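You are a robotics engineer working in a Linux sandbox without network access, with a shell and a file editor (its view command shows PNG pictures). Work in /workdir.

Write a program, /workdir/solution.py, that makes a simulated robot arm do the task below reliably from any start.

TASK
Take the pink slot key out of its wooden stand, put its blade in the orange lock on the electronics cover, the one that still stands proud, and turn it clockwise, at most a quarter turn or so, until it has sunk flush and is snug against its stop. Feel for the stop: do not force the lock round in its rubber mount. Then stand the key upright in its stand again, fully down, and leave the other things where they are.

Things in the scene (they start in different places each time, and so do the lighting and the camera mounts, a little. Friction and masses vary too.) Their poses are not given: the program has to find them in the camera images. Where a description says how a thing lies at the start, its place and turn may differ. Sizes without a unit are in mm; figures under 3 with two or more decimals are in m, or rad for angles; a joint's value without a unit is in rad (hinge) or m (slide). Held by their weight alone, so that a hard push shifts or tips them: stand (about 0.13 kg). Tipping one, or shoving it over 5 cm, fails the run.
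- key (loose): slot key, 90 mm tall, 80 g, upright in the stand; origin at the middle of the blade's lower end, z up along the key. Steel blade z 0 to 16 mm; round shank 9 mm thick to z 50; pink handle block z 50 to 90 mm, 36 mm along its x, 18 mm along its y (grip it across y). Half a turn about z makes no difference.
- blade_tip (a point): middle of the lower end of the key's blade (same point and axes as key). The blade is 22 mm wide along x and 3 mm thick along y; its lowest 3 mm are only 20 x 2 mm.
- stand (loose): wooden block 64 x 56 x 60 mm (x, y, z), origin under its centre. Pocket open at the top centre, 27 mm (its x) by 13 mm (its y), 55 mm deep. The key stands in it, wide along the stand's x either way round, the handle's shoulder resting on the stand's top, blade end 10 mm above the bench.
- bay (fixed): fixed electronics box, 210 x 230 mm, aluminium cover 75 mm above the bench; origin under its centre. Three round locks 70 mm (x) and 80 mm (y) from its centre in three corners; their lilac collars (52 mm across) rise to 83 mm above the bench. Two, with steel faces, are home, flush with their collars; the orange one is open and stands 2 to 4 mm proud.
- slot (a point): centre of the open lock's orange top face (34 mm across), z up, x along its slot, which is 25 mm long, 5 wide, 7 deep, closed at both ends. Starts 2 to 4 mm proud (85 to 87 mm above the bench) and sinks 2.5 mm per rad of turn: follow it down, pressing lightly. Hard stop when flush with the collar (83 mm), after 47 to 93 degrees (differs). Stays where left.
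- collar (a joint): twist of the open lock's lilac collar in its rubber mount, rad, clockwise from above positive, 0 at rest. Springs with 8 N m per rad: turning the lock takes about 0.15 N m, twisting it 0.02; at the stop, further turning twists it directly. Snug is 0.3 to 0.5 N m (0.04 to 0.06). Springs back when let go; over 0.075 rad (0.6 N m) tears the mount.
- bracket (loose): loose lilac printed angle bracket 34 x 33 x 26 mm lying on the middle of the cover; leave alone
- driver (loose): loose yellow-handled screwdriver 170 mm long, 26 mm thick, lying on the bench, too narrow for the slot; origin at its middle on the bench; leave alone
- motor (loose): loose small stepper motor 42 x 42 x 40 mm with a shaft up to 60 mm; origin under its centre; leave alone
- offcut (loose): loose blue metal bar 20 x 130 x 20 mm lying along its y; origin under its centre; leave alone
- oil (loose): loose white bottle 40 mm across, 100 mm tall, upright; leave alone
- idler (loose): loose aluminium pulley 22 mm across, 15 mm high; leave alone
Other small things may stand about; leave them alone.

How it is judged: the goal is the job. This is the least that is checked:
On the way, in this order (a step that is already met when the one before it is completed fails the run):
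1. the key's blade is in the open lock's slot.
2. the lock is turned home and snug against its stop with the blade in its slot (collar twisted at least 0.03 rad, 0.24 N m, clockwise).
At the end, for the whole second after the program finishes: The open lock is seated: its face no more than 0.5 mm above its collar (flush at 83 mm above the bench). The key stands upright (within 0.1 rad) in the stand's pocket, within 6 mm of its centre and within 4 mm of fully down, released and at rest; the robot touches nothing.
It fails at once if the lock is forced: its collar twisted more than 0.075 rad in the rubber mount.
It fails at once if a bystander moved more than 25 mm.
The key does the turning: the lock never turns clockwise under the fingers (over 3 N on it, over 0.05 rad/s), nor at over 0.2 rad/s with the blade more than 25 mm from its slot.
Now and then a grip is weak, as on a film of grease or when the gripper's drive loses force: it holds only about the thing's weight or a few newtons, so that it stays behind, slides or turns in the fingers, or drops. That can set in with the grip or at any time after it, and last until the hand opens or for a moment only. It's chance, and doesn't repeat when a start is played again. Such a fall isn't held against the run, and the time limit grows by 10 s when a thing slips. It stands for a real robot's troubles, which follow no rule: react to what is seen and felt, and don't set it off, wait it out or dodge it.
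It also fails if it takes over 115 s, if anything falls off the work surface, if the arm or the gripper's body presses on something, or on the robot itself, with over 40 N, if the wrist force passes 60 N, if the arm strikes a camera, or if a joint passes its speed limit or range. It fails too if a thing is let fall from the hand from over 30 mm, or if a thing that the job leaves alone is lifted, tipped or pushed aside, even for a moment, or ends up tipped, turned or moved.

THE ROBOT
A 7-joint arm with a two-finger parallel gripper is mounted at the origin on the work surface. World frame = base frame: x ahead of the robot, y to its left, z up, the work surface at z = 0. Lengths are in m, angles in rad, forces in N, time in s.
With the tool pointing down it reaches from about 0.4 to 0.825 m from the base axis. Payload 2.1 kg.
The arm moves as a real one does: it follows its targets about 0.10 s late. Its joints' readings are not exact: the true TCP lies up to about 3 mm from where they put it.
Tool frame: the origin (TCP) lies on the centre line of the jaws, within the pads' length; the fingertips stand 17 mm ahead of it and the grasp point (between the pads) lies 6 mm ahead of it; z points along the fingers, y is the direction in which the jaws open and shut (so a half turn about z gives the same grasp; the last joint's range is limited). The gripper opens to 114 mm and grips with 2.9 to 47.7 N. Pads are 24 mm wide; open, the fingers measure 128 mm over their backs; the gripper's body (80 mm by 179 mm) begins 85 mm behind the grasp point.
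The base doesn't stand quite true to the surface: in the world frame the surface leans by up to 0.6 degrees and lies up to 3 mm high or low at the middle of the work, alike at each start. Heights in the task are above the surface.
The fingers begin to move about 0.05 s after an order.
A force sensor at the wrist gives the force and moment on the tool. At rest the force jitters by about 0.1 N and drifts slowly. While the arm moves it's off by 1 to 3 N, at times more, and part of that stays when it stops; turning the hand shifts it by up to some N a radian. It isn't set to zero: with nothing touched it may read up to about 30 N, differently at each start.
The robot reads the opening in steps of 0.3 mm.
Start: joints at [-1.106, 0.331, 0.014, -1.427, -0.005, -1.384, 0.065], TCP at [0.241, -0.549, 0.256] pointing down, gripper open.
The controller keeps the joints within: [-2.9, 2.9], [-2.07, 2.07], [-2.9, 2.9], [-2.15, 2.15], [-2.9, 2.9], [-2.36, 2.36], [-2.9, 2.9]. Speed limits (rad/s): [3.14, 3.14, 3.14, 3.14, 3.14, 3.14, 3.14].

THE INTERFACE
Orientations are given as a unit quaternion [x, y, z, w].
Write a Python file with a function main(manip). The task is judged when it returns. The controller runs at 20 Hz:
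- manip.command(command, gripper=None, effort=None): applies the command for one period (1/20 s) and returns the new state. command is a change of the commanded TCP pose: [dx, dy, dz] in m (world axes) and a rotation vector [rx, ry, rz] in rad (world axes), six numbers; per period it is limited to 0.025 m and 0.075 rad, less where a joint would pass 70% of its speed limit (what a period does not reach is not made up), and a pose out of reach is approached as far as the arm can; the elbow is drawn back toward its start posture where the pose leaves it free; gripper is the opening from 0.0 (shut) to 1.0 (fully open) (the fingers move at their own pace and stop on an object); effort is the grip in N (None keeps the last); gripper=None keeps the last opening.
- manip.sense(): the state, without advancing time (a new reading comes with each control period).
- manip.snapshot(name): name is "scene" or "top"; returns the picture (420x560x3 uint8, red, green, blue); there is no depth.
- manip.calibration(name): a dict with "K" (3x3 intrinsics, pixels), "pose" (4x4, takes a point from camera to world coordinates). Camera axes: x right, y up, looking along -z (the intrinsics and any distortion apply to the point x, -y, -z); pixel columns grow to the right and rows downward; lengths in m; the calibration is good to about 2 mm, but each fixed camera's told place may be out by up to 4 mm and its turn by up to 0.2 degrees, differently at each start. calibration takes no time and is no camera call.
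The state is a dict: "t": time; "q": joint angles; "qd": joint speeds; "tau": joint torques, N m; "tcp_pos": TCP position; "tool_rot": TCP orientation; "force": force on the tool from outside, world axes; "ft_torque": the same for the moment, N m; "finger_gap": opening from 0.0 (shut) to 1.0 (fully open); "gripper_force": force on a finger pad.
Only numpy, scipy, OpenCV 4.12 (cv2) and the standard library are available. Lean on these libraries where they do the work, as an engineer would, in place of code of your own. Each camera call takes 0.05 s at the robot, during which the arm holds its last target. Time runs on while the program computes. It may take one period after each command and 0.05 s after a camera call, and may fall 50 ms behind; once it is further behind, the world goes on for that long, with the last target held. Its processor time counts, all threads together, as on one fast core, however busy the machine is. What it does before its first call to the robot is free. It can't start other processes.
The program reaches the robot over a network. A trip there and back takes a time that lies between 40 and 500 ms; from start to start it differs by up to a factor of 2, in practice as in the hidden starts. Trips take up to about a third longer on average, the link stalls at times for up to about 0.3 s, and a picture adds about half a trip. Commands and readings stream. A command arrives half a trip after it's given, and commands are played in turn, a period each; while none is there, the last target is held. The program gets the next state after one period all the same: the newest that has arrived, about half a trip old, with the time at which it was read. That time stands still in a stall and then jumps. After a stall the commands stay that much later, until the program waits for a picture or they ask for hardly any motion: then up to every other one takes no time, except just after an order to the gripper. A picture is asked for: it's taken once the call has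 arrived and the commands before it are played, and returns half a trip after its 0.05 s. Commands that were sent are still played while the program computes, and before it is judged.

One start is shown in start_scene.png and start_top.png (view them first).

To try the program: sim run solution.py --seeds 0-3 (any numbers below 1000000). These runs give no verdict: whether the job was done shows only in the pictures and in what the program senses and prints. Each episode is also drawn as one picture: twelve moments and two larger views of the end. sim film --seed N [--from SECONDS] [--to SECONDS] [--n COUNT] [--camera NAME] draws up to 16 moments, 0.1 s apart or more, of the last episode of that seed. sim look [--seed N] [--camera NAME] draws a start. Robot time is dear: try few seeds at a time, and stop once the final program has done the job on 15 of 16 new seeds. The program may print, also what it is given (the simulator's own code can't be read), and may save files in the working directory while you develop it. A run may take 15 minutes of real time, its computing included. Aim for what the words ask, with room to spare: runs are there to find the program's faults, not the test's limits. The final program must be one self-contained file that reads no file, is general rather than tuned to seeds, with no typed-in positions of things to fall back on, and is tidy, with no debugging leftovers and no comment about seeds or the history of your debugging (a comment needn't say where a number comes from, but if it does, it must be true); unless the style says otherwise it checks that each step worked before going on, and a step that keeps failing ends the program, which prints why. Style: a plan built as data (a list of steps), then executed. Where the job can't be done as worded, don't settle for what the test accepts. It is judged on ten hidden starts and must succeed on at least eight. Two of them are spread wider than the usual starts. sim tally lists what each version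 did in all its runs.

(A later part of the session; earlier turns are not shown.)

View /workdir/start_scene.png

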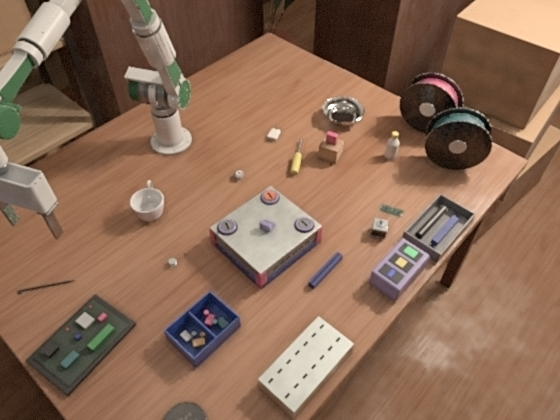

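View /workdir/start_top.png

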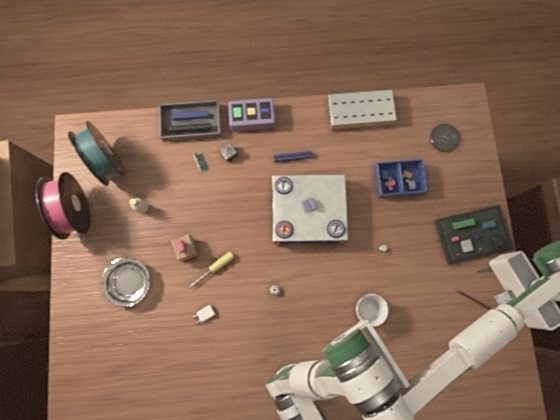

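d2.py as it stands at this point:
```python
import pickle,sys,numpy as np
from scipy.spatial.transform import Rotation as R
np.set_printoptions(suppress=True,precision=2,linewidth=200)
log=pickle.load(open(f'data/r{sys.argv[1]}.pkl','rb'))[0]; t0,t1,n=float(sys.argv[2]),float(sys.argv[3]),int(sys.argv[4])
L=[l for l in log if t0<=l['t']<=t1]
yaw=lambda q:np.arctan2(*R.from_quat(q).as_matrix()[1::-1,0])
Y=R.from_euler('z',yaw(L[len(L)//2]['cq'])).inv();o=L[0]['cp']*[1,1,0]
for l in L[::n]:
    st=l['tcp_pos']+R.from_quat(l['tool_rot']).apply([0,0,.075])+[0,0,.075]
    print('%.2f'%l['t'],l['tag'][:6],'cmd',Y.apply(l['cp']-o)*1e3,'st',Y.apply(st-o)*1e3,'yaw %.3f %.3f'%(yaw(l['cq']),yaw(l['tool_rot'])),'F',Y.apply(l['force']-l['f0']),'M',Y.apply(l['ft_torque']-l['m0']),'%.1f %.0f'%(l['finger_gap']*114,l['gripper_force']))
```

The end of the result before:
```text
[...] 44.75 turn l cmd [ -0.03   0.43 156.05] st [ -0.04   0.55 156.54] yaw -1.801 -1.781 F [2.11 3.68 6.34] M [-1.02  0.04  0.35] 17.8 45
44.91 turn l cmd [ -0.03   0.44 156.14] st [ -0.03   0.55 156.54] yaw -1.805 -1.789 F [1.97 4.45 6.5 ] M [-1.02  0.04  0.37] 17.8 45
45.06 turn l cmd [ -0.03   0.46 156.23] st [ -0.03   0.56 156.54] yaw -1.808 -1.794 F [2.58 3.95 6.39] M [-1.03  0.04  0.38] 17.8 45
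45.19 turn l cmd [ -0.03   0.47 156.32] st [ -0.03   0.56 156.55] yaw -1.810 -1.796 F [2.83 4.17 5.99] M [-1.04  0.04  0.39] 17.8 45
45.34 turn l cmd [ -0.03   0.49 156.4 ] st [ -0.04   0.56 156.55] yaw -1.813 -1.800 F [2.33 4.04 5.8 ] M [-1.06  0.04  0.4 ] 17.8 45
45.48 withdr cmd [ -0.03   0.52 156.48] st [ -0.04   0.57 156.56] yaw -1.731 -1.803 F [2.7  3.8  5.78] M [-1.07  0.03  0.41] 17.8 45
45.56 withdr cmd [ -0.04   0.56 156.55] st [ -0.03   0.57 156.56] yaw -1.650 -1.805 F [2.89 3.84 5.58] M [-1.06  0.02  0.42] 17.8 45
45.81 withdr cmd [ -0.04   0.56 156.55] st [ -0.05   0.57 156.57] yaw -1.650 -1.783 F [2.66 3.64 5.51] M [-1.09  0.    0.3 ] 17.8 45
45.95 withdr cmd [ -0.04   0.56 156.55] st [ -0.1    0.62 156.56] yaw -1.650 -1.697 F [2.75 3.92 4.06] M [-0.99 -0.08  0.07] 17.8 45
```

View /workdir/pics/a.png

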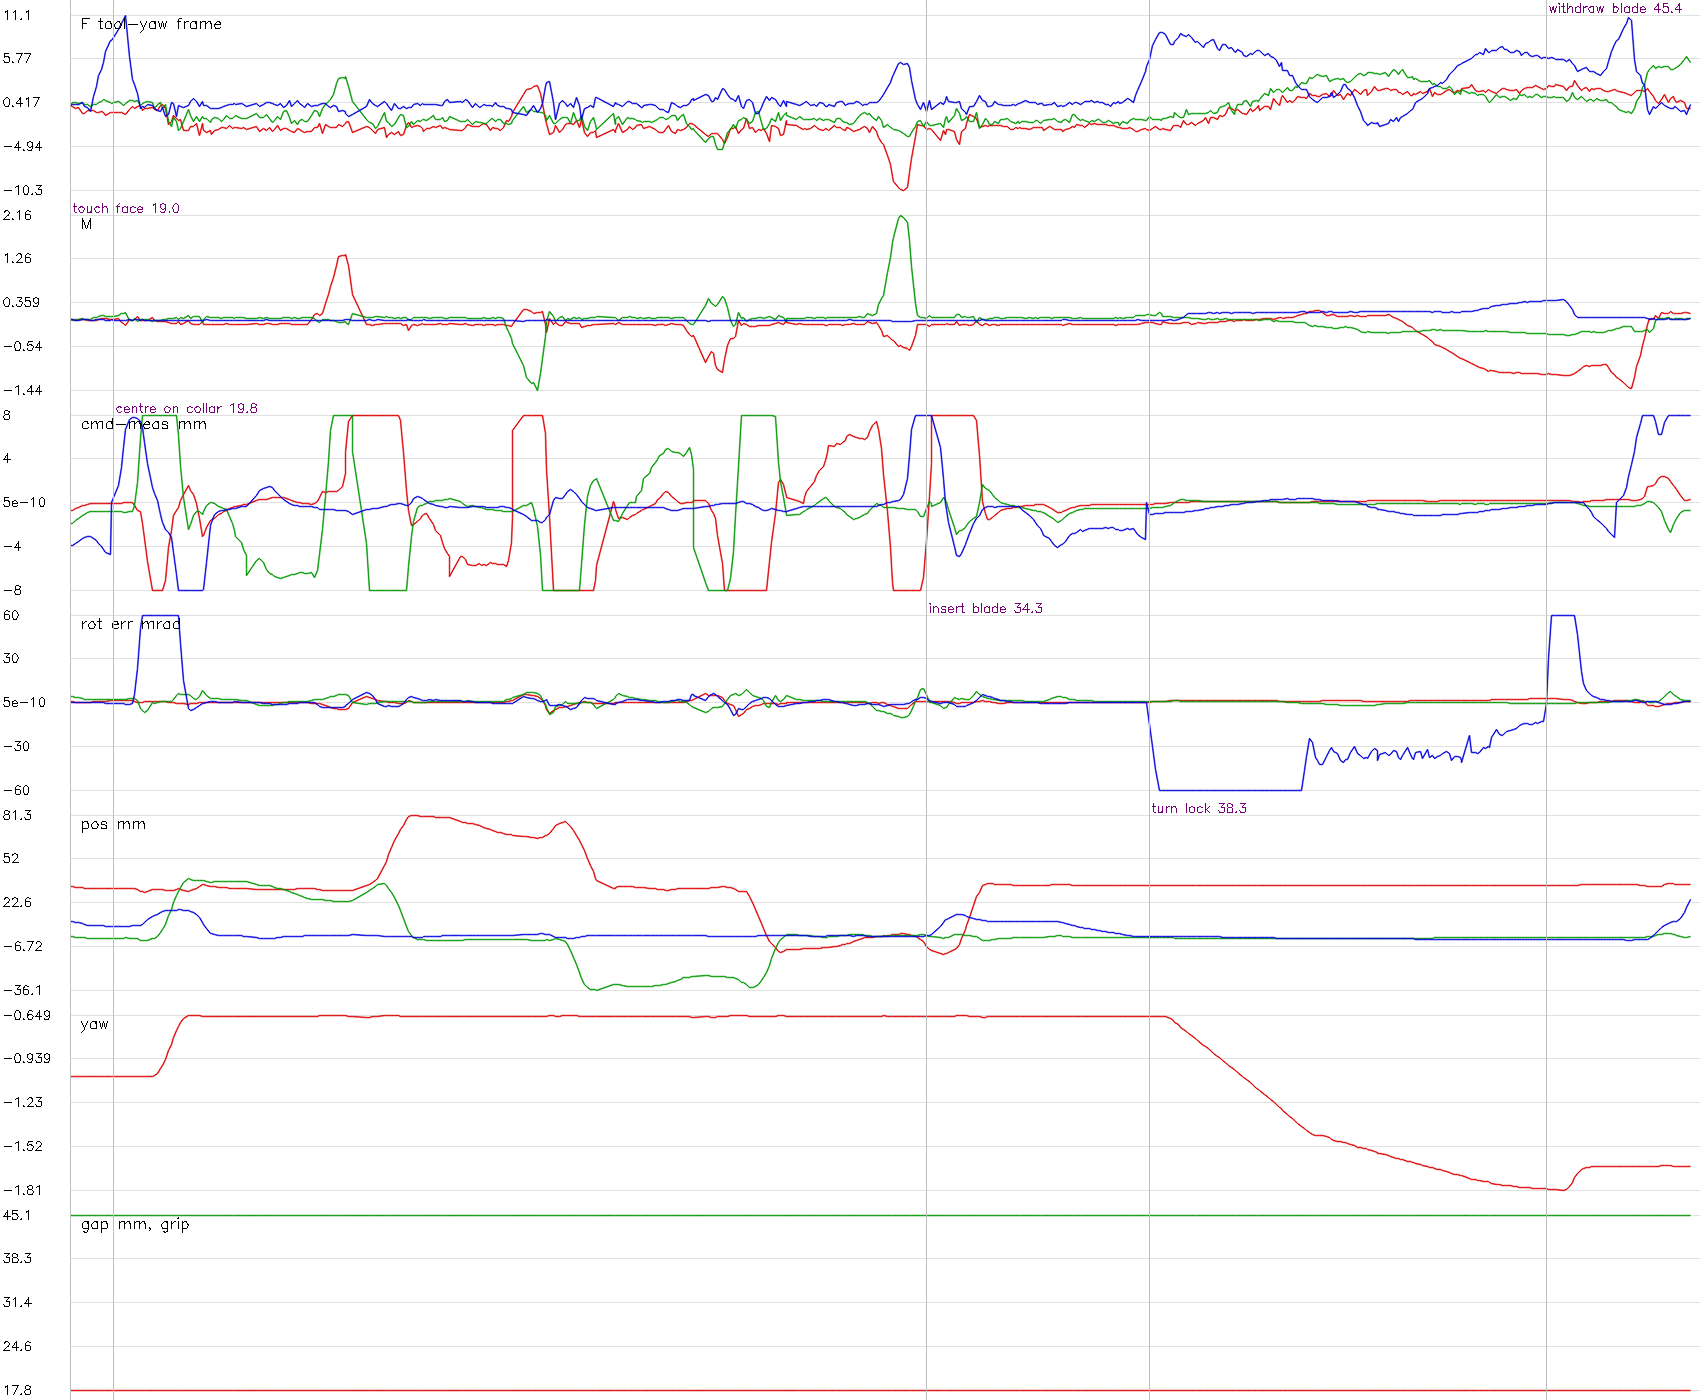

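```bash
cd /workdir; python3 d2.py 274709 48 62 4;python3 d2.py 259553 6.5 12 2;  python3 d2.py 269212 14 23 4; python3 - <<'E'
import pickle,numpy as np
from scipy.spatial.transform import Rotation as R
np.set_printoptions(suppress=True,precision=3)
for f in('408','469'):
    log=pickle.load(open(f'data/e1_{f}.pkl','rb'))[0]
    for l in [l for l in log if l['tag']=='turn'][::20]: r=R.from_quat(l['tool_rot']).inv();print(r.apply(l['ft_torque']),r.apply(l['force']))
E
```

```text
48.01 withdr cmd [  0.     0.   214.42] st [  1.03   0.04 188.37] yaw -1.650 -1.651 F [ 7.41 -1.27  0.25] M [ 0.03 -0.26  0.02] 17.8 45
48.21 stow k cmd [ -0.7    3.84 215.  ] st [  1.06   0.07 207.78] yaw -1.632 -1.650 F [ 8.71 -2.54  0.1 ] M [ 0.05 -0.24  0.03] 17.8 45
48.41 stow k cmd [ -4.02  20.42 215.  ] st [  0.74   0.25 215.45] yaw -1.555 -1.650 F [ 8.44 -1.89 -0.12] M [ 0.03 -0.26  0.03] 17.8 45
48.60 stow k cmd [-10.69  48.43 215.  ] st [  0.63   5.48 217.2 ] yaw -1.422 -1.621 F [ 7.32 -3.99  0.62] M [ 0.02 -0.24  0.02] 17.8 45
48.82 stow k cmd [-21.48  84.95 215.  ] st [ -4.79  28.74 216.18] yaw -1.243 -1.520 F [ 6.38 -2.25 -1.58] M [ 0.04 -0.22  0.02] 17.8 45
49.02 stow k cmd [-36.82 126.28 215.  ] st [-12.72  60.38 216.26] yaw -1.029 -1.370 F [ 8.37 -3.02  0.71] M [ 0.04 -0.19  0.02] 17.8 45
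49.18 stow k cmd [-56.32 168.58 215.  ] st [-22.62  92.39 216.35] yaw -0.797 -1.212 F [ 3.32 -0.15 -0.03] M [ 0.04 -0.15  0.01] 17.8 45
49.39 stow k cmd [-78.67 208.33 215.  ] st [-39.44 136.16 216.48] yaw -0.563 -0.985 F [ 2.77 -0.89  0.95] M [ 0.04 -0.09  0.01] 17.8 45
49.59 stow k cmd [-101.8   242.83  215.  ] st [-59.68 178.34 216.59] yaw -0.344 -0.752 F [1.31 4.02 2.3 ] M [ 0.02 -0.04  0.  ] 17.8 45
49.82 stow k cmd [-123.23  270.39  215.  ] st [-85.26 221.73 216.73] yaw -0.154 -0.488 F [-0.35 -0.99  0.47] M [-0.02  0.02 -0.  ] 17.8 45
50.01 stow k cmd [-140.55  290.18  215.  ] st [-107.49  254.    216.82] yaw -0.009 -0.279 F [-0.85 -0.12 -0.  ] M [-0.05  0.06 -0.01] 17.8 45
50.17 stow k cmd [-151.79  302.01  215.  ] st [-124.83  275.43  216.86] yaw 0.083 -0.128 F [-3.56 -0.86  0.5 ] M [-0.1  0.1 -0. ] 17.8 45
50.40 stow k cmd [-155.68  305.93  215.  ] st [-143.16  295.94  216.91] yaw 0.115 0.025 F [-3.4  -3.16 -0.37] M [-0.14  0.09 -0.01] 17.8 45
50.58 stow k cmd [-155.68  305.93  206.76] st [-152.23  305.76  216.61] yaw 0.115 0.096 F [-4.85 -3.35  0.08] M [-0.14  0.11 -0.01] 17.8 45
50.73 stow k cmd [-155.68  305.93  186.86] st [-154.99  307.19  216.02] yaw 0.115 0.116 F [-4.93 -3.14  0.34] M [-0.17  0.1  -0.01] 17.8 45
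51.01 stow k cmd [-155.68  305.93  166.95] st [-155.33  305.66  204.68] yaw 0.115 0.114 F [-4.65 -2.78 -0.32] M [-0.15  0.12 -0.01] 17.8 45
51.19 stow k cmd [-155.68  305.93  158.71] st [-154.16  305.09  189.03] yaw 0.115 0.111 F [-4.12 -3.89  0.06] M [-0.17  0.08 -0.01] 17.8 45
51.42 stow k cmd [-155.68  305.93  158.71] st [-155.11  305.56  166.53] yaw 0.115 0.113 F [-4.87 -2.99 -0.18] M [-0.17  0.09 -0.  ] 17.8 45
51.61 stow k cmd [-155.68  305.93  158.71] st [-155.57  307.1   159.23] yaw 0.115 0.116 F [-4.6  -3.13  0.01] M [-0.16  0.08 -0.02] 17.8 45
51.81 stow k cmd [-155.68  305.93  158.71] st [-156.02  305.56  158.38] yaw 0.115 0.114 F [-4.5  -3.63  0.04] M [-0.17  0.08 -0.01] 17.8 45
52.00 stow k cmd [-155.68  305.93  158.71] st [-156.7   305.21  157.86] yaw 0.115 0.114 F [-4.85 -3.54  0.22] M [-0.17  0.1  -0.  ] 17.8 45
52.21 stow k cmd [-155.68  305.93  156.46] st [-155.65  305.9   158.68] yaw 0.115 0.114 F [-0.03  0.21 -0.34] M [-0. -0.  0.] 17.8 45
52.42 stow k cmd [-155.68  305.93  153.46] st [-155.26  306.17  158.96] yaw 0.115 0.114 F [-0.04 -0.19 -0.08] M [0.   0.   0.01] 17.8 45
52.61 stow k cmd [-155.68  305.93  151.81] st [-154.58  306.56  157.28] yaw 0.115 0.114 F [ 0.41 -0.15  0.2 ] M [ 0.01  0.   -0.01] 17.8 45
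52.77 stow k cmd [-155.68  305.93  149.71] st [-153.56  307.13  155.54] yaw 0.115 0.114 F [ 0.72  0.47 -0.34] M [ 0.   -0.    0.01] 17.8 45
52.99 stow k cmd [-155.68  305.93  147.58] st [-154.15  306.79  153.08] yaw 0.115 0.114 F [0.14 0.19 0.53] M [ 0.01 -0.01  0.  ] 17.8 45
53.16 stow k cmd [-155.68  305.93  145.47] st [-154.76  306.45  150.87] yaw 0.115 0.114 F [0.26 0.25 0.82] M [ 0.01 -0.01  0.01] 17.8 45
53.40 stow k cmd [-155.68  305.93  142.93] st [-155.06  306.29  148.18] yaw 0.115 0.114 F [-0.04  0.14  0.17] M [ 0.02 -0.   -0.  ] 17.8 45
53.60 stow k cmd [-155.68  305.93  140.06] st [-155.15  306.24  145.8 ] yaw 0.115 0.114 F [ 0.02  0.18 -0.26] M [0.   0.   0.01] 17.8 45
53.82 stow k cmd [-155.68  305.93  137.96] st [-155.12  306.25  143.15] yaw 0.115 0.114 F [-0.32 -0.06  0.25] M [-0.    0.    0.01] 17.8 45
54.00 stow k cmd [-155.68  305.93  135.17] st [-155.21  306.21  140.59] yaw 0.115 0.114 F [ 0.11  0.2  -0.03] M [ 0.   -0.01  0.  ] 17.8 45
54.22 stow k cmd [-155.68  305.93  132.88] st [-155.12  306.25  138.18] yaw 0.115 0.114 F [0.31 0.1  0.19] M [ 0.01 -0.01  0.  ] 17.8 45
54.41 stow k cmd [-155.68  305.93  130.2 ] st [-155.17  306.23  135.55] yaw 0.115 0.114 F [0.45 0.52 0.65] M [ 0.02 -0.01  0.  ] 17.8 45
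54.60 stow k cmd [-155.68  305.93  128.04] st [-155.13  306.25  133.35] yaw 0.115 0.114 F [ 0.16 -0.2   0.28] M [ 0.02 -0.    0.  ] 17.8 45
54.79 stow k cmd [-155.68  305.93  125.41] st [-155.15  306.24  130.75] yaw 0.115 0.114 F [0.2  0.16 0.23] M [ 0.02 -0.01 -0.  ] 17.8 45
55.00 stow k cmd [-155.68  305.93  123.15] st [-155.12  306.25  128.47] yaw 0.115 0.114 F [-0.27  0.33  0.21] M [0.01 0.   0.  ] 17.8 45
55.20 stow k cmd [-155.68  305.93  120.72] st [-155.15  306.24  125.89] yaw 0.115 0.114 F [0.23 0.22 0.06] M [0.01 0.   0.  ] 17.8 45
55.38 stow k cmd [-155.68  305.93  118.23] st [-155.15  306.23  123.81] yaw 0.115 0.114 F [0.36 0.27 0.5 ] M [ 0.01 -0.02  0.01] 17.8 45
55.59 stow k cmd [-155.68  305.93  115.94] st [-155.13  306.24  121.22] yaw 0.115 0.114 F [ 0.4  -0.17 -0.01] M [ 0.01 -0.   -0.  ] 17.8 45
55.81 stow k cmd [-155.68  305.93  113.32] st [-155.16  306.23  118.66] yaw 0.115 0.114 F [ 0.05  0.17 -0.18] M [ 0.  0. -0.] 17.8 45
55.99 stow k cmd [-155.68  305.93  110.94] st [-155.13  306.25  116.54] yaw 0.115 0.114 F [0.11 0.07 0.62] M [0.   0.   0.01] 17.8 45
56.22 stow k cmd [-155.68  305.93  108.76] st [-155.16  306.23  113.52] yaw 0.115 0.114 F [-0.1  -0.1  -0.42] M [-0.  0.  0.] 17.8 45
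56.41 stow k cmd [-155.68  305.93  105.97] st [-155.17  306.23  111.38] yaw 0.115 0.114 F [ 0.34 -0.02  0.28] M [ 0.01 -0.    0.  ] 17.8 45
56.62 stow k cmd [-155.68  305.93  103.63] st [-155.11  306.25  108.96] yaw 0.115 0.114 F [0.51 0.06 0.33] M [ 0.01 -0.01 -0.  ] 17.8 45
56.80 stow k cmd [-155.68  305.93  101.18] st [-155.17  306.23  106.43] yaw 0.115 0.114 F [-0.12 -0.34  0.28] M [0.01 0.   0.01] 17.8 45
57.01 stow k cmd [-155.68  305.93   99.05] st [-155.14  306.24  103.97] yaw 0.115 0.114 F [-0.72  0.37  0.6 ] M [0.01 0.   0.  ] 17.8 45
57.22 stow k cmd [-155.68  305.93   96.36] st [-155.12  306.25  101.38] yaw 0.115 0.114 F [-0.04 -0.04  0.07] M [ 0.01 -0.01  0.  ] 17.8 45
57.42 stow k cmd [-155.68  305.93   93.84] st [-155.09  306.26   99.2 ] yaw 0.115 0.114 F [0.19 0.38 0.6 ] M [ 0.01 -0.01  0.  ] 17.8 45
57.58 stow k cmd [-155.68  305.93   91.65] st [-155.15  306.23   96.98] yaw 0.115 0.114 F [0.3  0.12 0.5 ] M [ 0.   -0.01  0.  ] 17.8 45
57.81 stow k cmd [-155.68  305.93   88.8 ] st [-155.15  306.23   94.13] yaw 0.115 0.114 F [ 0.22 -0.02  0.8 ] M [ 0.01 -0.01 -0.  ] 17.8 45
58.00 stow k cmd [-155.68  305.93   93.03] st [-155.11  306.26   92.13] yaw 0.115 0.114 F [0.68 0.71 0.45] M [ 0.01 -0.    0.  ] 17.8 45
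58.19 stow k cmd [-155.68  305.93   91.83] st [-155.16  306.24   89.4 ] yaw 0.115 0.114 F [-0.3   0.29  0.76] M [0.02 0.   0.01] 17.8 45
58.42 stow k cmd [-155.68  305.93   90.63] st [-157.82  304.66   90.37] yaw 0.115 0.114 F [0.33 0.54 0.67] M [ 0.01 -0.02  0.  ] 17.8 45
58.61 stow k cmd [-155.68  305.93   89.43] st [-156.33  305.55   90.9 ] yaw 0.115 0.114 F [0.09 0.52 0.33] M [ 0.01 -0.02  0.  ] 17.8 45
58.78 stow k cmd [-155.68  305.93   88.23] st [-155.47  306.06   90.98] yaw 0.115 0.114 F [0.13 0.29 0.14] M [ 0.02 -0.   -0.  ] 17.8 45
59.00 stow k cmd [-155.68  305.93   87.03] st [-154.5   306.62   91.  ] yaw 0.115 0.114 F [-0.09  0.37  0.22] M [ 0.02 -0.   -0.  ] 17.8 45
59.19 stow k cmd [-155.68  305.93   85.83] st [-153.87  306.98   90.36] yaw 0.115 0.114 F [0.14 0.39 0.34] M [ 0.02 -0.01  0.  ] 17.8 45
59.40 stow k cmd [-155.68  305.93   84.63] st [-153.5   307.17   88.82] yaw 0.115 0.114 F [0.7  0.52 1.61] M [0.02 0.02 0.01] 17.8 45
59.60 releas cmd [-154.61  306.53   88.76] st [-153.54  307.12   88.7 ] yaw 0.115 0.114 F [0.11 0.41 8.98] M [ 0.07  0.07 -0.  ] 17.8 45
59.79 releas cmd [-153.53  307.14   88.74] st [-153.56  307.09   88.65] yaw 0.115 0.114 F [-0.04  0.4  13.26] M [0.04 0.13 0.  ] 17.8 45
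60.01 releas cmd [-153.53  307.14   88.74] st [-153.59  307.09   88.76] yaw 0.115 0.114 F [1.04 0.57 3.89] M [ 0.05 -0.1   0.  ] 17.8 45
60.21 releas cmd [-153.53  307.14   88.74] st [-154.78  306.33   88.07] yaw 0.115 0.114 F [0.33 0.54 1.25] M [ 0.01 -0.   -0.01] 31.6 0
60.42 releas cmd [-153.53  307.14   89.33] st [-153.47  307.1    88.63] yaw 0.115 0.114 F [-0.38  0.29  1.  ] M [ 0.02 -0.    0.01] 49.4 0
60.61 releas cmd [-153.53  307.14  102.9 ] st [-153.14  307.33   88.98] yaw 0.115 0.114 F [0.2  0.02 0.76] M [-0. -0.  0.] 50.0 0
60.81 releas cmd [-153.53  307.14  130.73] st [-153.89  307.04   90.53] yaw 0.115 0.114 F [0.48 0.09 0.85] M [ 0.   -0.01 -0.  ] 50.0 0
61.00 releas cmd [-153.53  307.14  164.72] st [-153.67  307.3   107.67] yaw 0.115 0.115 F [ 0.53 -0.91  0.74] M [-0.   -0.01 -0.  ] 50.0 0
61.21 releas cmd [-153.53  307.14  194.96] st [-153.13  307.55  139.65] yaw 0.115 0.115 F [-0.49  0.11  0.54] M [ 0.01 -0.01  0.  ] 50.0 0
61.38 releas cmd [-153.53  307.14  212.66] st [-152.93  307.57  169.47] yaw 0.115 0.114 F [-1.03 -0.12  1.64] M [ 0.01 -0.01 -0.  ] 50.0 0
61.60 releas cmd [-152.51  304.91  215.  ] st [-152.68  307.16  200.29] yaw 0.115 0.113 F [ 0.19 -0.42  0.99] M [ 0.01 -0.01 -0.  ] 50.0 0
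61.82 releas cmd [-144.98  287.32  215.  ] st [-152.79  307.13  214.6 ] yaw 0.115 0.114 F [-0.03  0.34  1.23] M [ 0.02 -0.    0.01] 50.0 0
61.98 releas cmd [-132.84  253.78  215.  ] st [-152.63  306.42  215.35] yaw 0.115 0.121 F [-0.23  1.63  0.63] M [0.08 0.02 0.01] 50.0 0
6.53 take k cmd [ 0.    0.   88.26] st [  0.94   1.37 116.7 ] yaw 0.194 0.193 F [3.43 5.95 0.37] M [ 0.01  0.03 -0.01] 50.0 0
6.62 take k cmd [ 0.29 -0.08 84.26] st [  0.75   0.13 106.43] yaw 0.195 0.192 F [ 3.66  6.37 -0.27] M [ 0.01  0.04 -0.01] 50.0 0
6.72 take k cmd [ 0.33 -0.09 83.74] st [ 0.76 -0.96 96.72] yaw 0.195 0.191 F [2.45 5.24 0.61] M [ 0.    0.04 -0.01] 50.0 0
6.82 take k cmd [ 0.33 -0.09 83.74] st [ 0.81 -0.75 89.71] yaw 0.195 0.192 F [ 3.2   6.81 -1.58] M [ 0.01  0.03 -0.01] 50.0 0
6.92 take k cmd [ 0.33 -0.09 83.74] st [ 0.84 -0.57 85.23] yaw 0.195 0.193 F [ 2.5   6.95 -0.52] M [ 0.01  0.03 -0.02] 50.0 0
7.03 take k cmd [ 0.33 -0.09 83.74] st [ 0.81 -0.37 84.06] yaw 0.195 0.194 F [3.27 6.42 0.35] M [-0.    0.03 -0.01] 50.0 0
7.12 take k cmd [ 0.33 -0.09 83.74] st [ 0.32 -0.35 83.78] yaw 0.195 0.194 F [2.95 6.86 0.42] M [ 0.01  0.03 -0.02] 50.0 0
7.18 take k cmd [ 0.33 -0.09 83.74] st [-0.09 -0.37 83.58] yaw 0.195 0.194 F [ 2.8   6.46 -0.19] M [ 0.01  0.04 -0.01] 50.0 0
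7.33 take k cmd [ 0.33 -0.09 83.74] st [-0.95 -0.52 83.09] yaw 0.195 0.194 F [2.88 6.13 0.28] M [ 0.01  0.03 -0.01] 50.0 0
7.42 take k cmd [ 0.33 -0.09 83.74] st [-0.75 -0.48 83.18] yaw 0.195 0.194 F [2.79 6.3  0.13] M [ 0.    0.03 -0.01] 50.0 0
7.53 take k cmd [ 0.33 -0.09 83.74] st [-0.1  -0.33 83.53] yaw 0.195 0.194 F [-0.31  0.28 -0.26] M [-0.01 -0.    0.01] 50.0 0
7.62 take k cmd [ 0.33 -0.09 83.74] st [ 0.31 -0.25 83.76] yaw 0.195 0.194 F [-0.2   0.45 -0.41] M [0.   0.01 0.  ] 50.0 0
7.69 take k cmd [ 0.33 -0.09 83.74] st [ 0.53 -0.21 83.87] yaw 0.195 0.194 F [ 0.04  0.04 -0.25] M [-0. -0. -0.] 50.0 0
7.81 take k cmd [ 0.33 -0.09 83.74] st [ 0.73 -0.17 83.98] yaw 0.195 0.194 F [0.31 0.33 0.03] M [-0.  0.  0.] 45.4 0
7.89 take k cmd [ 0.33 -0.09 83.74] st [ 0.82 -0.16 84.02] yaw 0.195 0.194 F [ 0.27  0.12 -0.1 ] M [ 0.01 -0.01  0.  ] 40.8 0
8.02 take k cmd [ 0.33 -0.09 83.74] st [ 0.89 -0.14 84.06] yaw 0.195 0.194 F [0.25 0.16 0.21] M [-0.01  0.   -0.01] 38.2 0
8.12 take k cmd [ 0.33 -0.09 83.74] st [ 0.93 -0.14 84.07] yaw 0.195 0.194 F [0.49 0.06 0.05] M [-0.   -0.01 -0.01] 36.5 0
8.22 take k cmd [ 0.33 -0.09 83.74] st [ 0.95 -0.13 84.08] yaw 0.195 0.194 F [0.1  0.04 0.18] M [ 0. -0. -0.] 35.0 0
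8.31 take k cmd [ 0.33 -0.09 83.74] st [ 0.96 -0.13 84.09] yaw 0.195 0.194 F [0.25 0.26 0.17] M [ 0.01 -0.01  0.01] 33.9 0
8.42 take k cmd [ 0.33 -0.09 83.74] st [ 0.97 -0.12 84.09] yaw 0.195 0.194 F [0.27 0.1  0.17] M [ 0.  0. -0.] 32.2 0
8.52 take k cmd [ 0.33 -0.09 83.74] st [ 0.98 -0.12 84.09] yaw 0.195 0.194 F [0.07 0.16 0.19] M [-0.    0.   -0.01] 30.7 0
8.61 take k cmd [ 0.33 -0.09 83.74] st [ 0.99 -0.13 84.1 ] yaw 0.195 0.194 F [ 0.28  0.35 -0.02] M [-0.02  0.01  0.  ] 29.3 0
8.71 take k cmd [ 0.33 -0.09 83.74] st [ 0.94 -0.31 84.08] yaw 0.195 0.194 F [ 0.1  -0.18  0.  ] M [-0.04  0.01 -0.  ] 27.9 0
8.82 take k cmd [ 0.33 -1.39 83.74] st [ 0.92 -0.27 84.08] yaw 0.195 0.194 F [-0.04 -0.12  0.2 ] M [-0.05  0.01  0.  ] 26.1 0
8.92 take k cmd [ 0.33 -4.   83.74] st [ 0.95 -0.25 84.08] yaw 0.195 0.194 F [-0.14  0.19 -0.12] M [-0.04 -0.    0.  ] 24.7 0
9.02 take k cmd [ 0.33 -5.3  83.74] st [ 1.02 -0.01 84.1 ] yaw 0.195 0.194 F [ 0.14  0.3  -0.21] M [ 0.01 -0.   -0.  ] 27.3 0
9.12 take k cmd [ 0.33 -5.3  83.74] st [ 0.92 -0.81 84.11] yaw 0.195 0.195 F [-0.17  0.43  0.14] M [0.   0.01 0.  ] 28.4 0
9.22 take k cmd [ 0.33 -5.3  83.74] st [ 0.9  -2.71 84.19] yaw 0.195 0.196 F [0.82 0.34 0.12] M [0. 0. 0.] 28.4 0
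9.31 take k cmd [ 0.33 -5.3  83.74] st [ 0.96 -4.5  84.25] yaw 0.195 0.195 F [ 0.36  0.76 -0.41] M [0.   0.01 0.01] 28.1 0
9.38 take k cmd [ 0.33 -5.3  83.74] st [ 0.89 -5.47 84.15] yaw 0.195 0.194 F [-0.29 -0.08 -0.19] M [-0.    0.01  0.01] 27.0 0
9.47 take k cmd [ 0.33 -5.3  83.74] st [ 0.71 -5.89 83.98] yaw 0.195 0.193 F [ 0.16  0.21 -0.24] M [ 0. -0.  0.] 25.0 0
9.62 take k cmd [ 0.33 -5.3  83.74] st [ 0.85 -5.68 84.04] yaw 0.195 0.193 F [ 0.12  0.65 -0.03] M [ 0.04 -0.01  0.01] 22.1 0
9.72 take k cmd [ 0.33 -5.3  83.74] st [ 0.86 -5.5  84.05] yaw 0.195 0.194 F [ 0.38  0.42 -0.07] M [ 0.03 -0.    0.01] 20.1 0
9.82 take k cmd [ 0.33 -5.3  83.74] st [ 0.87 -5.46 84.07] yaw 0.195 0.194 F [0.18 0.6  0.31] M [-0. -0.  0.] 18.1 3
9.93 take k cmd [ 0.33 -5.3  83.74] st [ 0.87 -5.51 84.07] yaw 0.195 0.194 F [-0.02  0.5  -0.15] M [ 0. -0.  0.] 17.8 45
9.99 take k cmd [ 0.33 -5.3  83.14] st [ 0.87 -5.51 84.07] yaw 0.195 0.194 F [-0.15  0.4  -0.24] M [-0.01 -0.01  0.  ] 17.8 45
10.11 take k cmd [ 0.33 -5.3  82.54] st [ 0.87 -5.51 84.07] yaw 0.195 0.194 F [-0.17  0.46  0.01] M [-0.02 -0.01  0.01] 17.8 45
10.19 take k cmd [ 0.33 -5.3  81.94] st [ 0.87 -5.51 84.07] yaw 0.195 0.194 F [ 0.11  0.49 -0.13] M [-0.02 -0.01  0.  ] 17.8 45
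10.32 take k cmd [ 0.33 -5.3  81.34] st [ 0.84 -5.52 84.04] yaw 0.195 0.194 F [-0.05  0.3   2.43] M [-0.02  0.01  0.  ] 17.8 45
10.42 take k cmd [ 0.33 -5.3  80.74] st [ 0.8  -5.53 84.01] yaw 0.195 0.194 F [-0.06  0.59  4.32] M [-0.01  0.01 -0.01] 17.8 45
10.53 take k cmd [ 0.33 -5.3  80.14] st [ 0.77 -5.54 83.99] yaw 0.195 0.194 F [-0.38  0.57  6.89] M [0.02 0.01 0.  ] 17.8 45
10.60 take k cmd [ 0.33 -5.3  83.97] st [ 0.76 -5.55 83.97] yaw 0.195 0.194 F [-0.78  0.45  8.87] M [0.02 0.17 0.  ] 17.8 45
10.72 lift k cmd [ 0.33 -5.3  84.97] st [ 0.76 -5.56 83.94] yaw 0.195 0.194 F [-2.    0.35 11.58] M [-0.02  0.38  0.  ] 17.8 45
10.82 lift k cmd [ 0.34 -5.31 87.93] st [ 0.76 -5.56 83.92] yaw 0.195 0.194 F [-2.62  0.36 13.9 ] M [-0.05  0.54  0.  ] 17.8 45
10.93 lift k cmd [ 0.36 -5.32 92.75] st [ 0.73 -5.56 84.02] yaw 0.195 0.194 F [0.06 0.25 4.14] M [-0.01 -0.02  0.01] 17.8 45
11.02 lift k cmd [ 0.38 -5.33 99.3 ] st [ 0.74 -5.54 84.06] yaw 0.195 0.194 F [0.11 0.2  1.63] M [-0.05 -0.01  0.  ] 17.8 45
11.12 lift k cmd [  0.4   -5.34 107.38] st [-0.46 -5.39 85.51] yaw 0.195 0.193 F [ 0.18  0.47 -1.99] M [ 0.01  0.02 -0.  ] 17.8 45
11.18 lift k cmd [  0.44  -5.36 116.73] st [-0.83 -5.53 87.75] yaw 0.195 0.194 F [-0.37  0.08 -1.08] M [0.   0.02 0.01] 17.8 45
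11.32 lift k cmd [  0.47  -5.38 127.08] st [ 0.4  -5.39 97.49] yaw 0.195 0.194 F [ 0.49  2.39 -0.93] M [0.   0.01 0.01] 17.8 45
11.40 lift k cmd [  0.51  -5.4  138.11] st [  0.66  -5.37 104.53] yaw 0.195 0.194 F [ 0.74 -0.21 -2.62] M [-0.  0. -0.] 17.8 45
11.52 lift k cmd [  0.54  -5.42 149.49] st [  0.89  -5.3  115.64] yaw 0.195 0.194 F [ 0.33 -0.74 -1.73] M [0.01 0.01 0.  ] 17.8 45
11.60 lift k cmd [  0.58  -5.44 160.86] st [  0.98  -5.24 124.29] yaw 0.195 0.194 F [-1.12  0.7  -1.6 ] M [-0.    0.01 -0.  ] 17.8 45
11.72 lift k cmd [  0.62  -5.46 171.89] st [  1.06  -5.21 138.06] yaw 0.195 0.194 F [-0.48 -0.93 -0.96] M [0.   0.01 0.  ] 17.8 45
11.79 lift k cmd [  0.65  -5.48 182.24] st [  1.12  -5.29 145.64] yaw 0.195 0.194 F [ 0.98  0.62 -1.17] M [-0.  0.  0.] 17.8 45
11.93 lift k cmd [  0.68  -5.5  191.6 ] st [  1.2   -5.4  160.82] yaw 0.195 0.194 F [ 0.69  0.08 -0.25] M [-0.    0.01 -0.  ] 17.8 45
14.03 touch  cmd [  0.   0. 215.] st [ -0.14   0.88 195.82] yaw -0.193 -0.193 F [-0.19 -1.01 -0.99] M [ 0.01 -0.01 -0.02] 17.8 45
14.24 touch  cmd [ 12.98   1.03 215.  ] st [  0.08   1.01 209.94] yaw -0.225 -0.193 F [-0.64 -0.77 -1.1 ] M [ 0.   -0.01 -0.  ] 17.8 45
14.44 touch  cmd [ 42.18   2.4  215.  ] st [  0.19   1.05 215.39] yaw -0.296 -0.193 F [-0.29 -0.25 -0.47] M [ 0.01 -0.01 -0.  ] 17.8 45
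14.62 touch  cmd [ 84.98   2.05 215.  ] st [  1.42   0.95 215.57] yaw -0.401 -0.200 F [-0.93 -0.37 -0.69] M [ 0.01 -0.02 -0.  ] 17.8 45
14.84 touch  cmd [137.34  -2.22 215.  ] st [ 26.51   4.11 217.07] yaw -0.530 -0.260 F [-1.04 -0.46 -1.61] M [0.01 0.01 0.  ] 17.8 45
15.04 touch  cmd [194.22 -11.8  215.  ] st [ 65.59   4.66 216.75] yaw -0.673 -0.353 F [ 0.64 -1.61 -0.53] M [ 0.03 -0.01 -0.  ] 17.8 45
15.22 touch  cmd [250.17 -26.5  215.  ] st [108.33   2.21 216.11] yaw -0.817 -0.458 F [-1.67  1.45 -2.77] M [ 0.04 -0.02  0.01] 17.8 45
15.44 touch  cmd [300.23 -44.45 215.  ] st [170.58  -5.81 215.91] yaw -0.951 -0.613 F [ 0.18 -0.01  0.02] M [ 0.05 -0.06  0.  ] 17.8 45
15.61 touch  cmd [340.5  -62.49 215.  ] st [218.55 -16.07 215.94] yaw -1.063 -0.736 F [ 1.57 -1.34  0.89] M [ 0.07 -0.09  0.02] 17.8 45
15.83 touch  cmd [368.44 -77.08 215.  ] st [281.11 -35.35 216.02] yaw -1.143 -0.900 F [ 0.19 -0.75  0.63] M [ 0.07 -0.13  0.03] 17.8 45
16.00 touch  cmd [382.68 -85.23 215.  ] st [319.21 -50.84 216.  ] yaw -1.185 -1.003 F [ 2.83 -1.65 -1.22] M [ 0.06 -0.15  0.04] 17.8 45
16.17 touch  cmd [384.47 -86.29 213.03] st [348.69 -65.04 215.87] yaw -1.190 -1.086 F [ 0.74 -1.96 -1.78] M [ 0.06 -0.16  0.04] 17.8 45
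16.44 touch  cmd [384.47 -86.29 201.48] st [378.79 -81.53 215.78] yaw -1.190 -1.173 F [ 1.1  -0.8  -1.16] M [ 0.06 -0.17  0.03] 17.8 45
16.64 touch  cmd [384.47 -86.29 194.34] st [386.03 -85.71 215.72] yaw -1.190 -1.194 F [ 1.34 -1.27 -0.73] M [ 0.05 -0.17  0.04] 17.8 45
16.79 touch  cmd [384.47 -86.29 194.34] st [385.   -85.04 211.19] yaw -1.190 -1.192 F [ 1.63 -1.63 -0.85] M [ 0.06 -0.15  0.05] 17.8 45
16.98 touch  cmd [384.47 -86.29 194.34] st [385.01 -84.92 201.6 ] yaw -1.190 -1.191 F [ 1.62 -1.01 -1.82] M [ 0.07 -0.16  0.04] 17.8 45
17.19 touch  cmd [384.47 -86.29 194.34] st [385.13 -85.17 196.03] yaw -1.190 -1.191 F [ 1.34 -1.5  -0.75] M [ 0.06 -0.15  0.04] 17.8 45
17.41 touch  cmd [384.47 -86.29 192.84] st [385.24 -85.33 194.53] yaw -1.190 -1.191 F [-0.31  0.25  0.08] M [-0.   -0.   -0.01] 17.8 45
17.60 touch  cmd [384.47 -86.29 189.84] st [385.18 -85.54 193.28] yaw -1.190 -1.191 F [0.46 0.56 0.36] M [-0.   -0.01  0.  ] 17.8 45
17.84 touch  cmd [384.47 -86.29 187.59] st [385.29 -85.33 193.85] yaw -1.190 -1.191 F [-0.    0.26  0.5 ] M [ 0.01 -0.01  0.01] 17.8 45
18.01 touch  cmd [384.47 -86.29 186.69] st [385.22 -85.35 192.04] yaw -1.190 -1.191 F [ 0.32 -0.04  0.46] M [-0.01 -0.   -0.  ] 17.8 45
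18.23 touch  cmd [384.47 -86.29 183.79] st [385.22 -85.32 188.98] yaw -1.190 -1.191 F [0.34 0.76 0.46] M [-0.01 -0.   -0.  ] 17.8 45
18.41 touch  cmd [384.47 -86.29 182.21] st [385.25 -85.28 188.19] yaw -1.190 -1.191 F [-0.14  0.56  0.65] M [-0.01 -0.01 -0.01] 17.8 45
18.64 touch  cmd [384.47 -86.29 180.67] st [385.25 -85.26 186.04] yaw -1.190 -1.191 F [-0.16  0.47  0.36] M [-0.01 -0.01 -0.  ] 17.8 45
18.84 touch  cmd [384.47 -86.29 178.48] st [385.23 -85.27 183.76] yaw -1.190 -1.191 F [0.07 0.73 0.03] M [-0.01 -0.   -0.01] 17.8 45
18.97 touch  cmd [384.47 -86.29 177.13] st [385.26 -85.24 183.13] yaw -1.190 -1.191 F [-0.35  0.54  0.12] M [-0.   -0.   -0.01] 17.8 45
19.24 touch  cmd [384.47 -86.29 175.63] st [385.25 -85.24 180.64] yaw -1.190 -1.191 F [ 0.34 -0.05  0.51] M [-0. -0.  0.] 17.8 45
19.39 touch  cmd [384.47 -86.29 173.78] st [385.31 -85.14 179.59] yaw -1.190 -1.191 F [0.05 0.59 0.01] M [ 0.   -0.01  0.  ] 17.8 45
19.62 touch  cmd [384.47 -86.29 172.56] st [385.26 -85.21 178.43] yaw -1.190 -1.191 F [ 0.11 -0.15  0.11] M [-0. -0. -0.] 17.8 45
19.83 touch  cmd [384.47 -86.29 171.05] st [385.3  -85.14 176.51] yaw -1.190 -1.191 F [0.4  0.13 0.15] M [-0.  0.  0.] 17.8 45
20.01 touch  cmd [384.47 -86.29 169.28] st [385.27 -85.2  174.9 ] yaw -1.190 -1.191 F [ 0.4   0.03 -0.04] M [-0.  0. -0.] 17.8 45
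20.23 touch  cmd [384.47 -86.29 167.48] st [385.24 -85.27 173.25] yaw -1.190 -1.191 F [-0.1   0.44 -0.24] M [-0.  0.  0.] 17.8 45
20.37 touch  cmd [384.47 -86.29 172.12] st [385.25 -85.27 171.91] yaw -1.190 -1.191 F [ 0.14 -0.13 -0.23] M [0.   0.   0.01] 17.8 45
20.57 touch  cmd [384.47 -86.29 170.92] st [385.22 -85.31 169.93] yaw -1.190 -1.191 F [ 0.13  0.18 -0.37] M [ 0.   -0.01 -0.  ] 17.8 45
20.82 touch  cmd [384.47 -86.29 169.72] st [385.23 -85.3  167.96] yaw -1.190 -1.191 F [-0.11  0.04  0.3 ] M [-0. -0.  0.] 17.8 45
21.02 touch  cmd [384.47 -86.29 168.52] st [383.73 -88.96 167.92] yaw -1.190 -1.191 F [-0.44  0.94  0.51] M [-0.02  0.01 -0.  ] 17.8 45
21.18 touch  cmd [384.47 -86.29 167.32] st [384.81 -86.36 168.53] yaw -1.190 -1.191 F [-0.13 -0.26  0.13] M [ 0.04 -0.02 -0.  ] 17.8 45
21.43 touch  cmd [384.47 -86.29 166.12] st [385.3  -85.15 169.64] yaw -1.190 -1.191 F [ 0.26  0.26 -0.11] M [-0.  0. -0.] 17.8 45
21.63 touch  cmd [384.47 -86.29 164.92] st [385.69 -84.18 169.69] yaw -1.190 -1.191 F [ 0.04 -0.04  0.04] M [-0.01  0.   -0.01] 17.8 45
21.79 touch  cmd [384.47 -86.29 163.72] st [385.93 -83.63 169.44] yaw -1.190 -1.191 F [0.32 0.04 0.17] M [ 0.01 -0.01 -0.  ] 17.8 45
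22.00 touch  cmd [384.47 -86.29 162.62] st [385.52 -84.59 167.72] yaw -1.190 -1.191 F [0.81 0.41 0.14] M [-0.01  0.    0.01] 17.8 45
22.24 touch  cmd [384.47 -86.29 161.42] st [385.4  -84.91 166.6 ] yaw -1.190 -1.191 F [0.23 0.46 1.99] M [-0.01  0.05  0.  ] 17.8 45
22.40 touch  cmd [384.47 -86.29 160.51] st [385.41 -84.92 166.5 ] yaw -1.190 -1.191 F [0.06 0.27 4.82] M [0.01 0.09 0.01] 17.8 45
22.60 centre cmd [384.47 -86.29 166.8 ] st [385.4  -84.92 166.37] yaw -1.190 -1.191 F [0.27 0.14 8.16] M [0.01 0.1  0.  ] 17.8 45
22.82 centre cmd [384.47 -86.29 172.89] st [385.43 -84.85 166.25] yaw -1.190 -1.190 F [-0.14 -0.17 11.58] M [-0.17  0.21  0.01] 17.8 45
23.00 centre cmd [383.62 -84.27 174.4 ] st [385.45 -84.81 166.19] yaw -1.167 -1.188 F [-0.42 -0.97 13.37] M [-0.28  0.27 -0.  ] 17.8 45
[ 0.101 -0.207 -0.061] [-4.987 -5.805 14.355]
[ 0.1   -0.2   -0.062] [-5.172 -6.279 14.325]
[ 0.108 -0.212 -0.065] [-5.562 -6.467 14.102]
[ 0.126 -0.252 -0.081] [-5.745 -6.501 14.617]
[ 0.112 -0.279 -0.083] [-7.287 -6.878 14.225]
[ 0.111 -0.298 -0.087] [-7.162 -6.29  14.544]
[ 0.105 -0.314 -0.097] [-8.535 -7.277 14.2  ]
[ 0.013 -0.024  0.021] [4.683 2.535 4.437]
[ 0.016 -0.032  0.017] [4.862 2.561 4.414]
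[ 0.013 -0.026  0.014] [5.646 2.617 4.008]
[ 0.009 -0.021 -0.004] [6.427 2.341 4.716]
[ 0.023 -0.013 -0.023] [8.046 1.622 4.614]
[ 0.011 -0.007 -0.04 ] [9.349 0.238 4.738]
[ 0.012 -0.007 -0.051] [ 8.707 -0.321  3.994]
```

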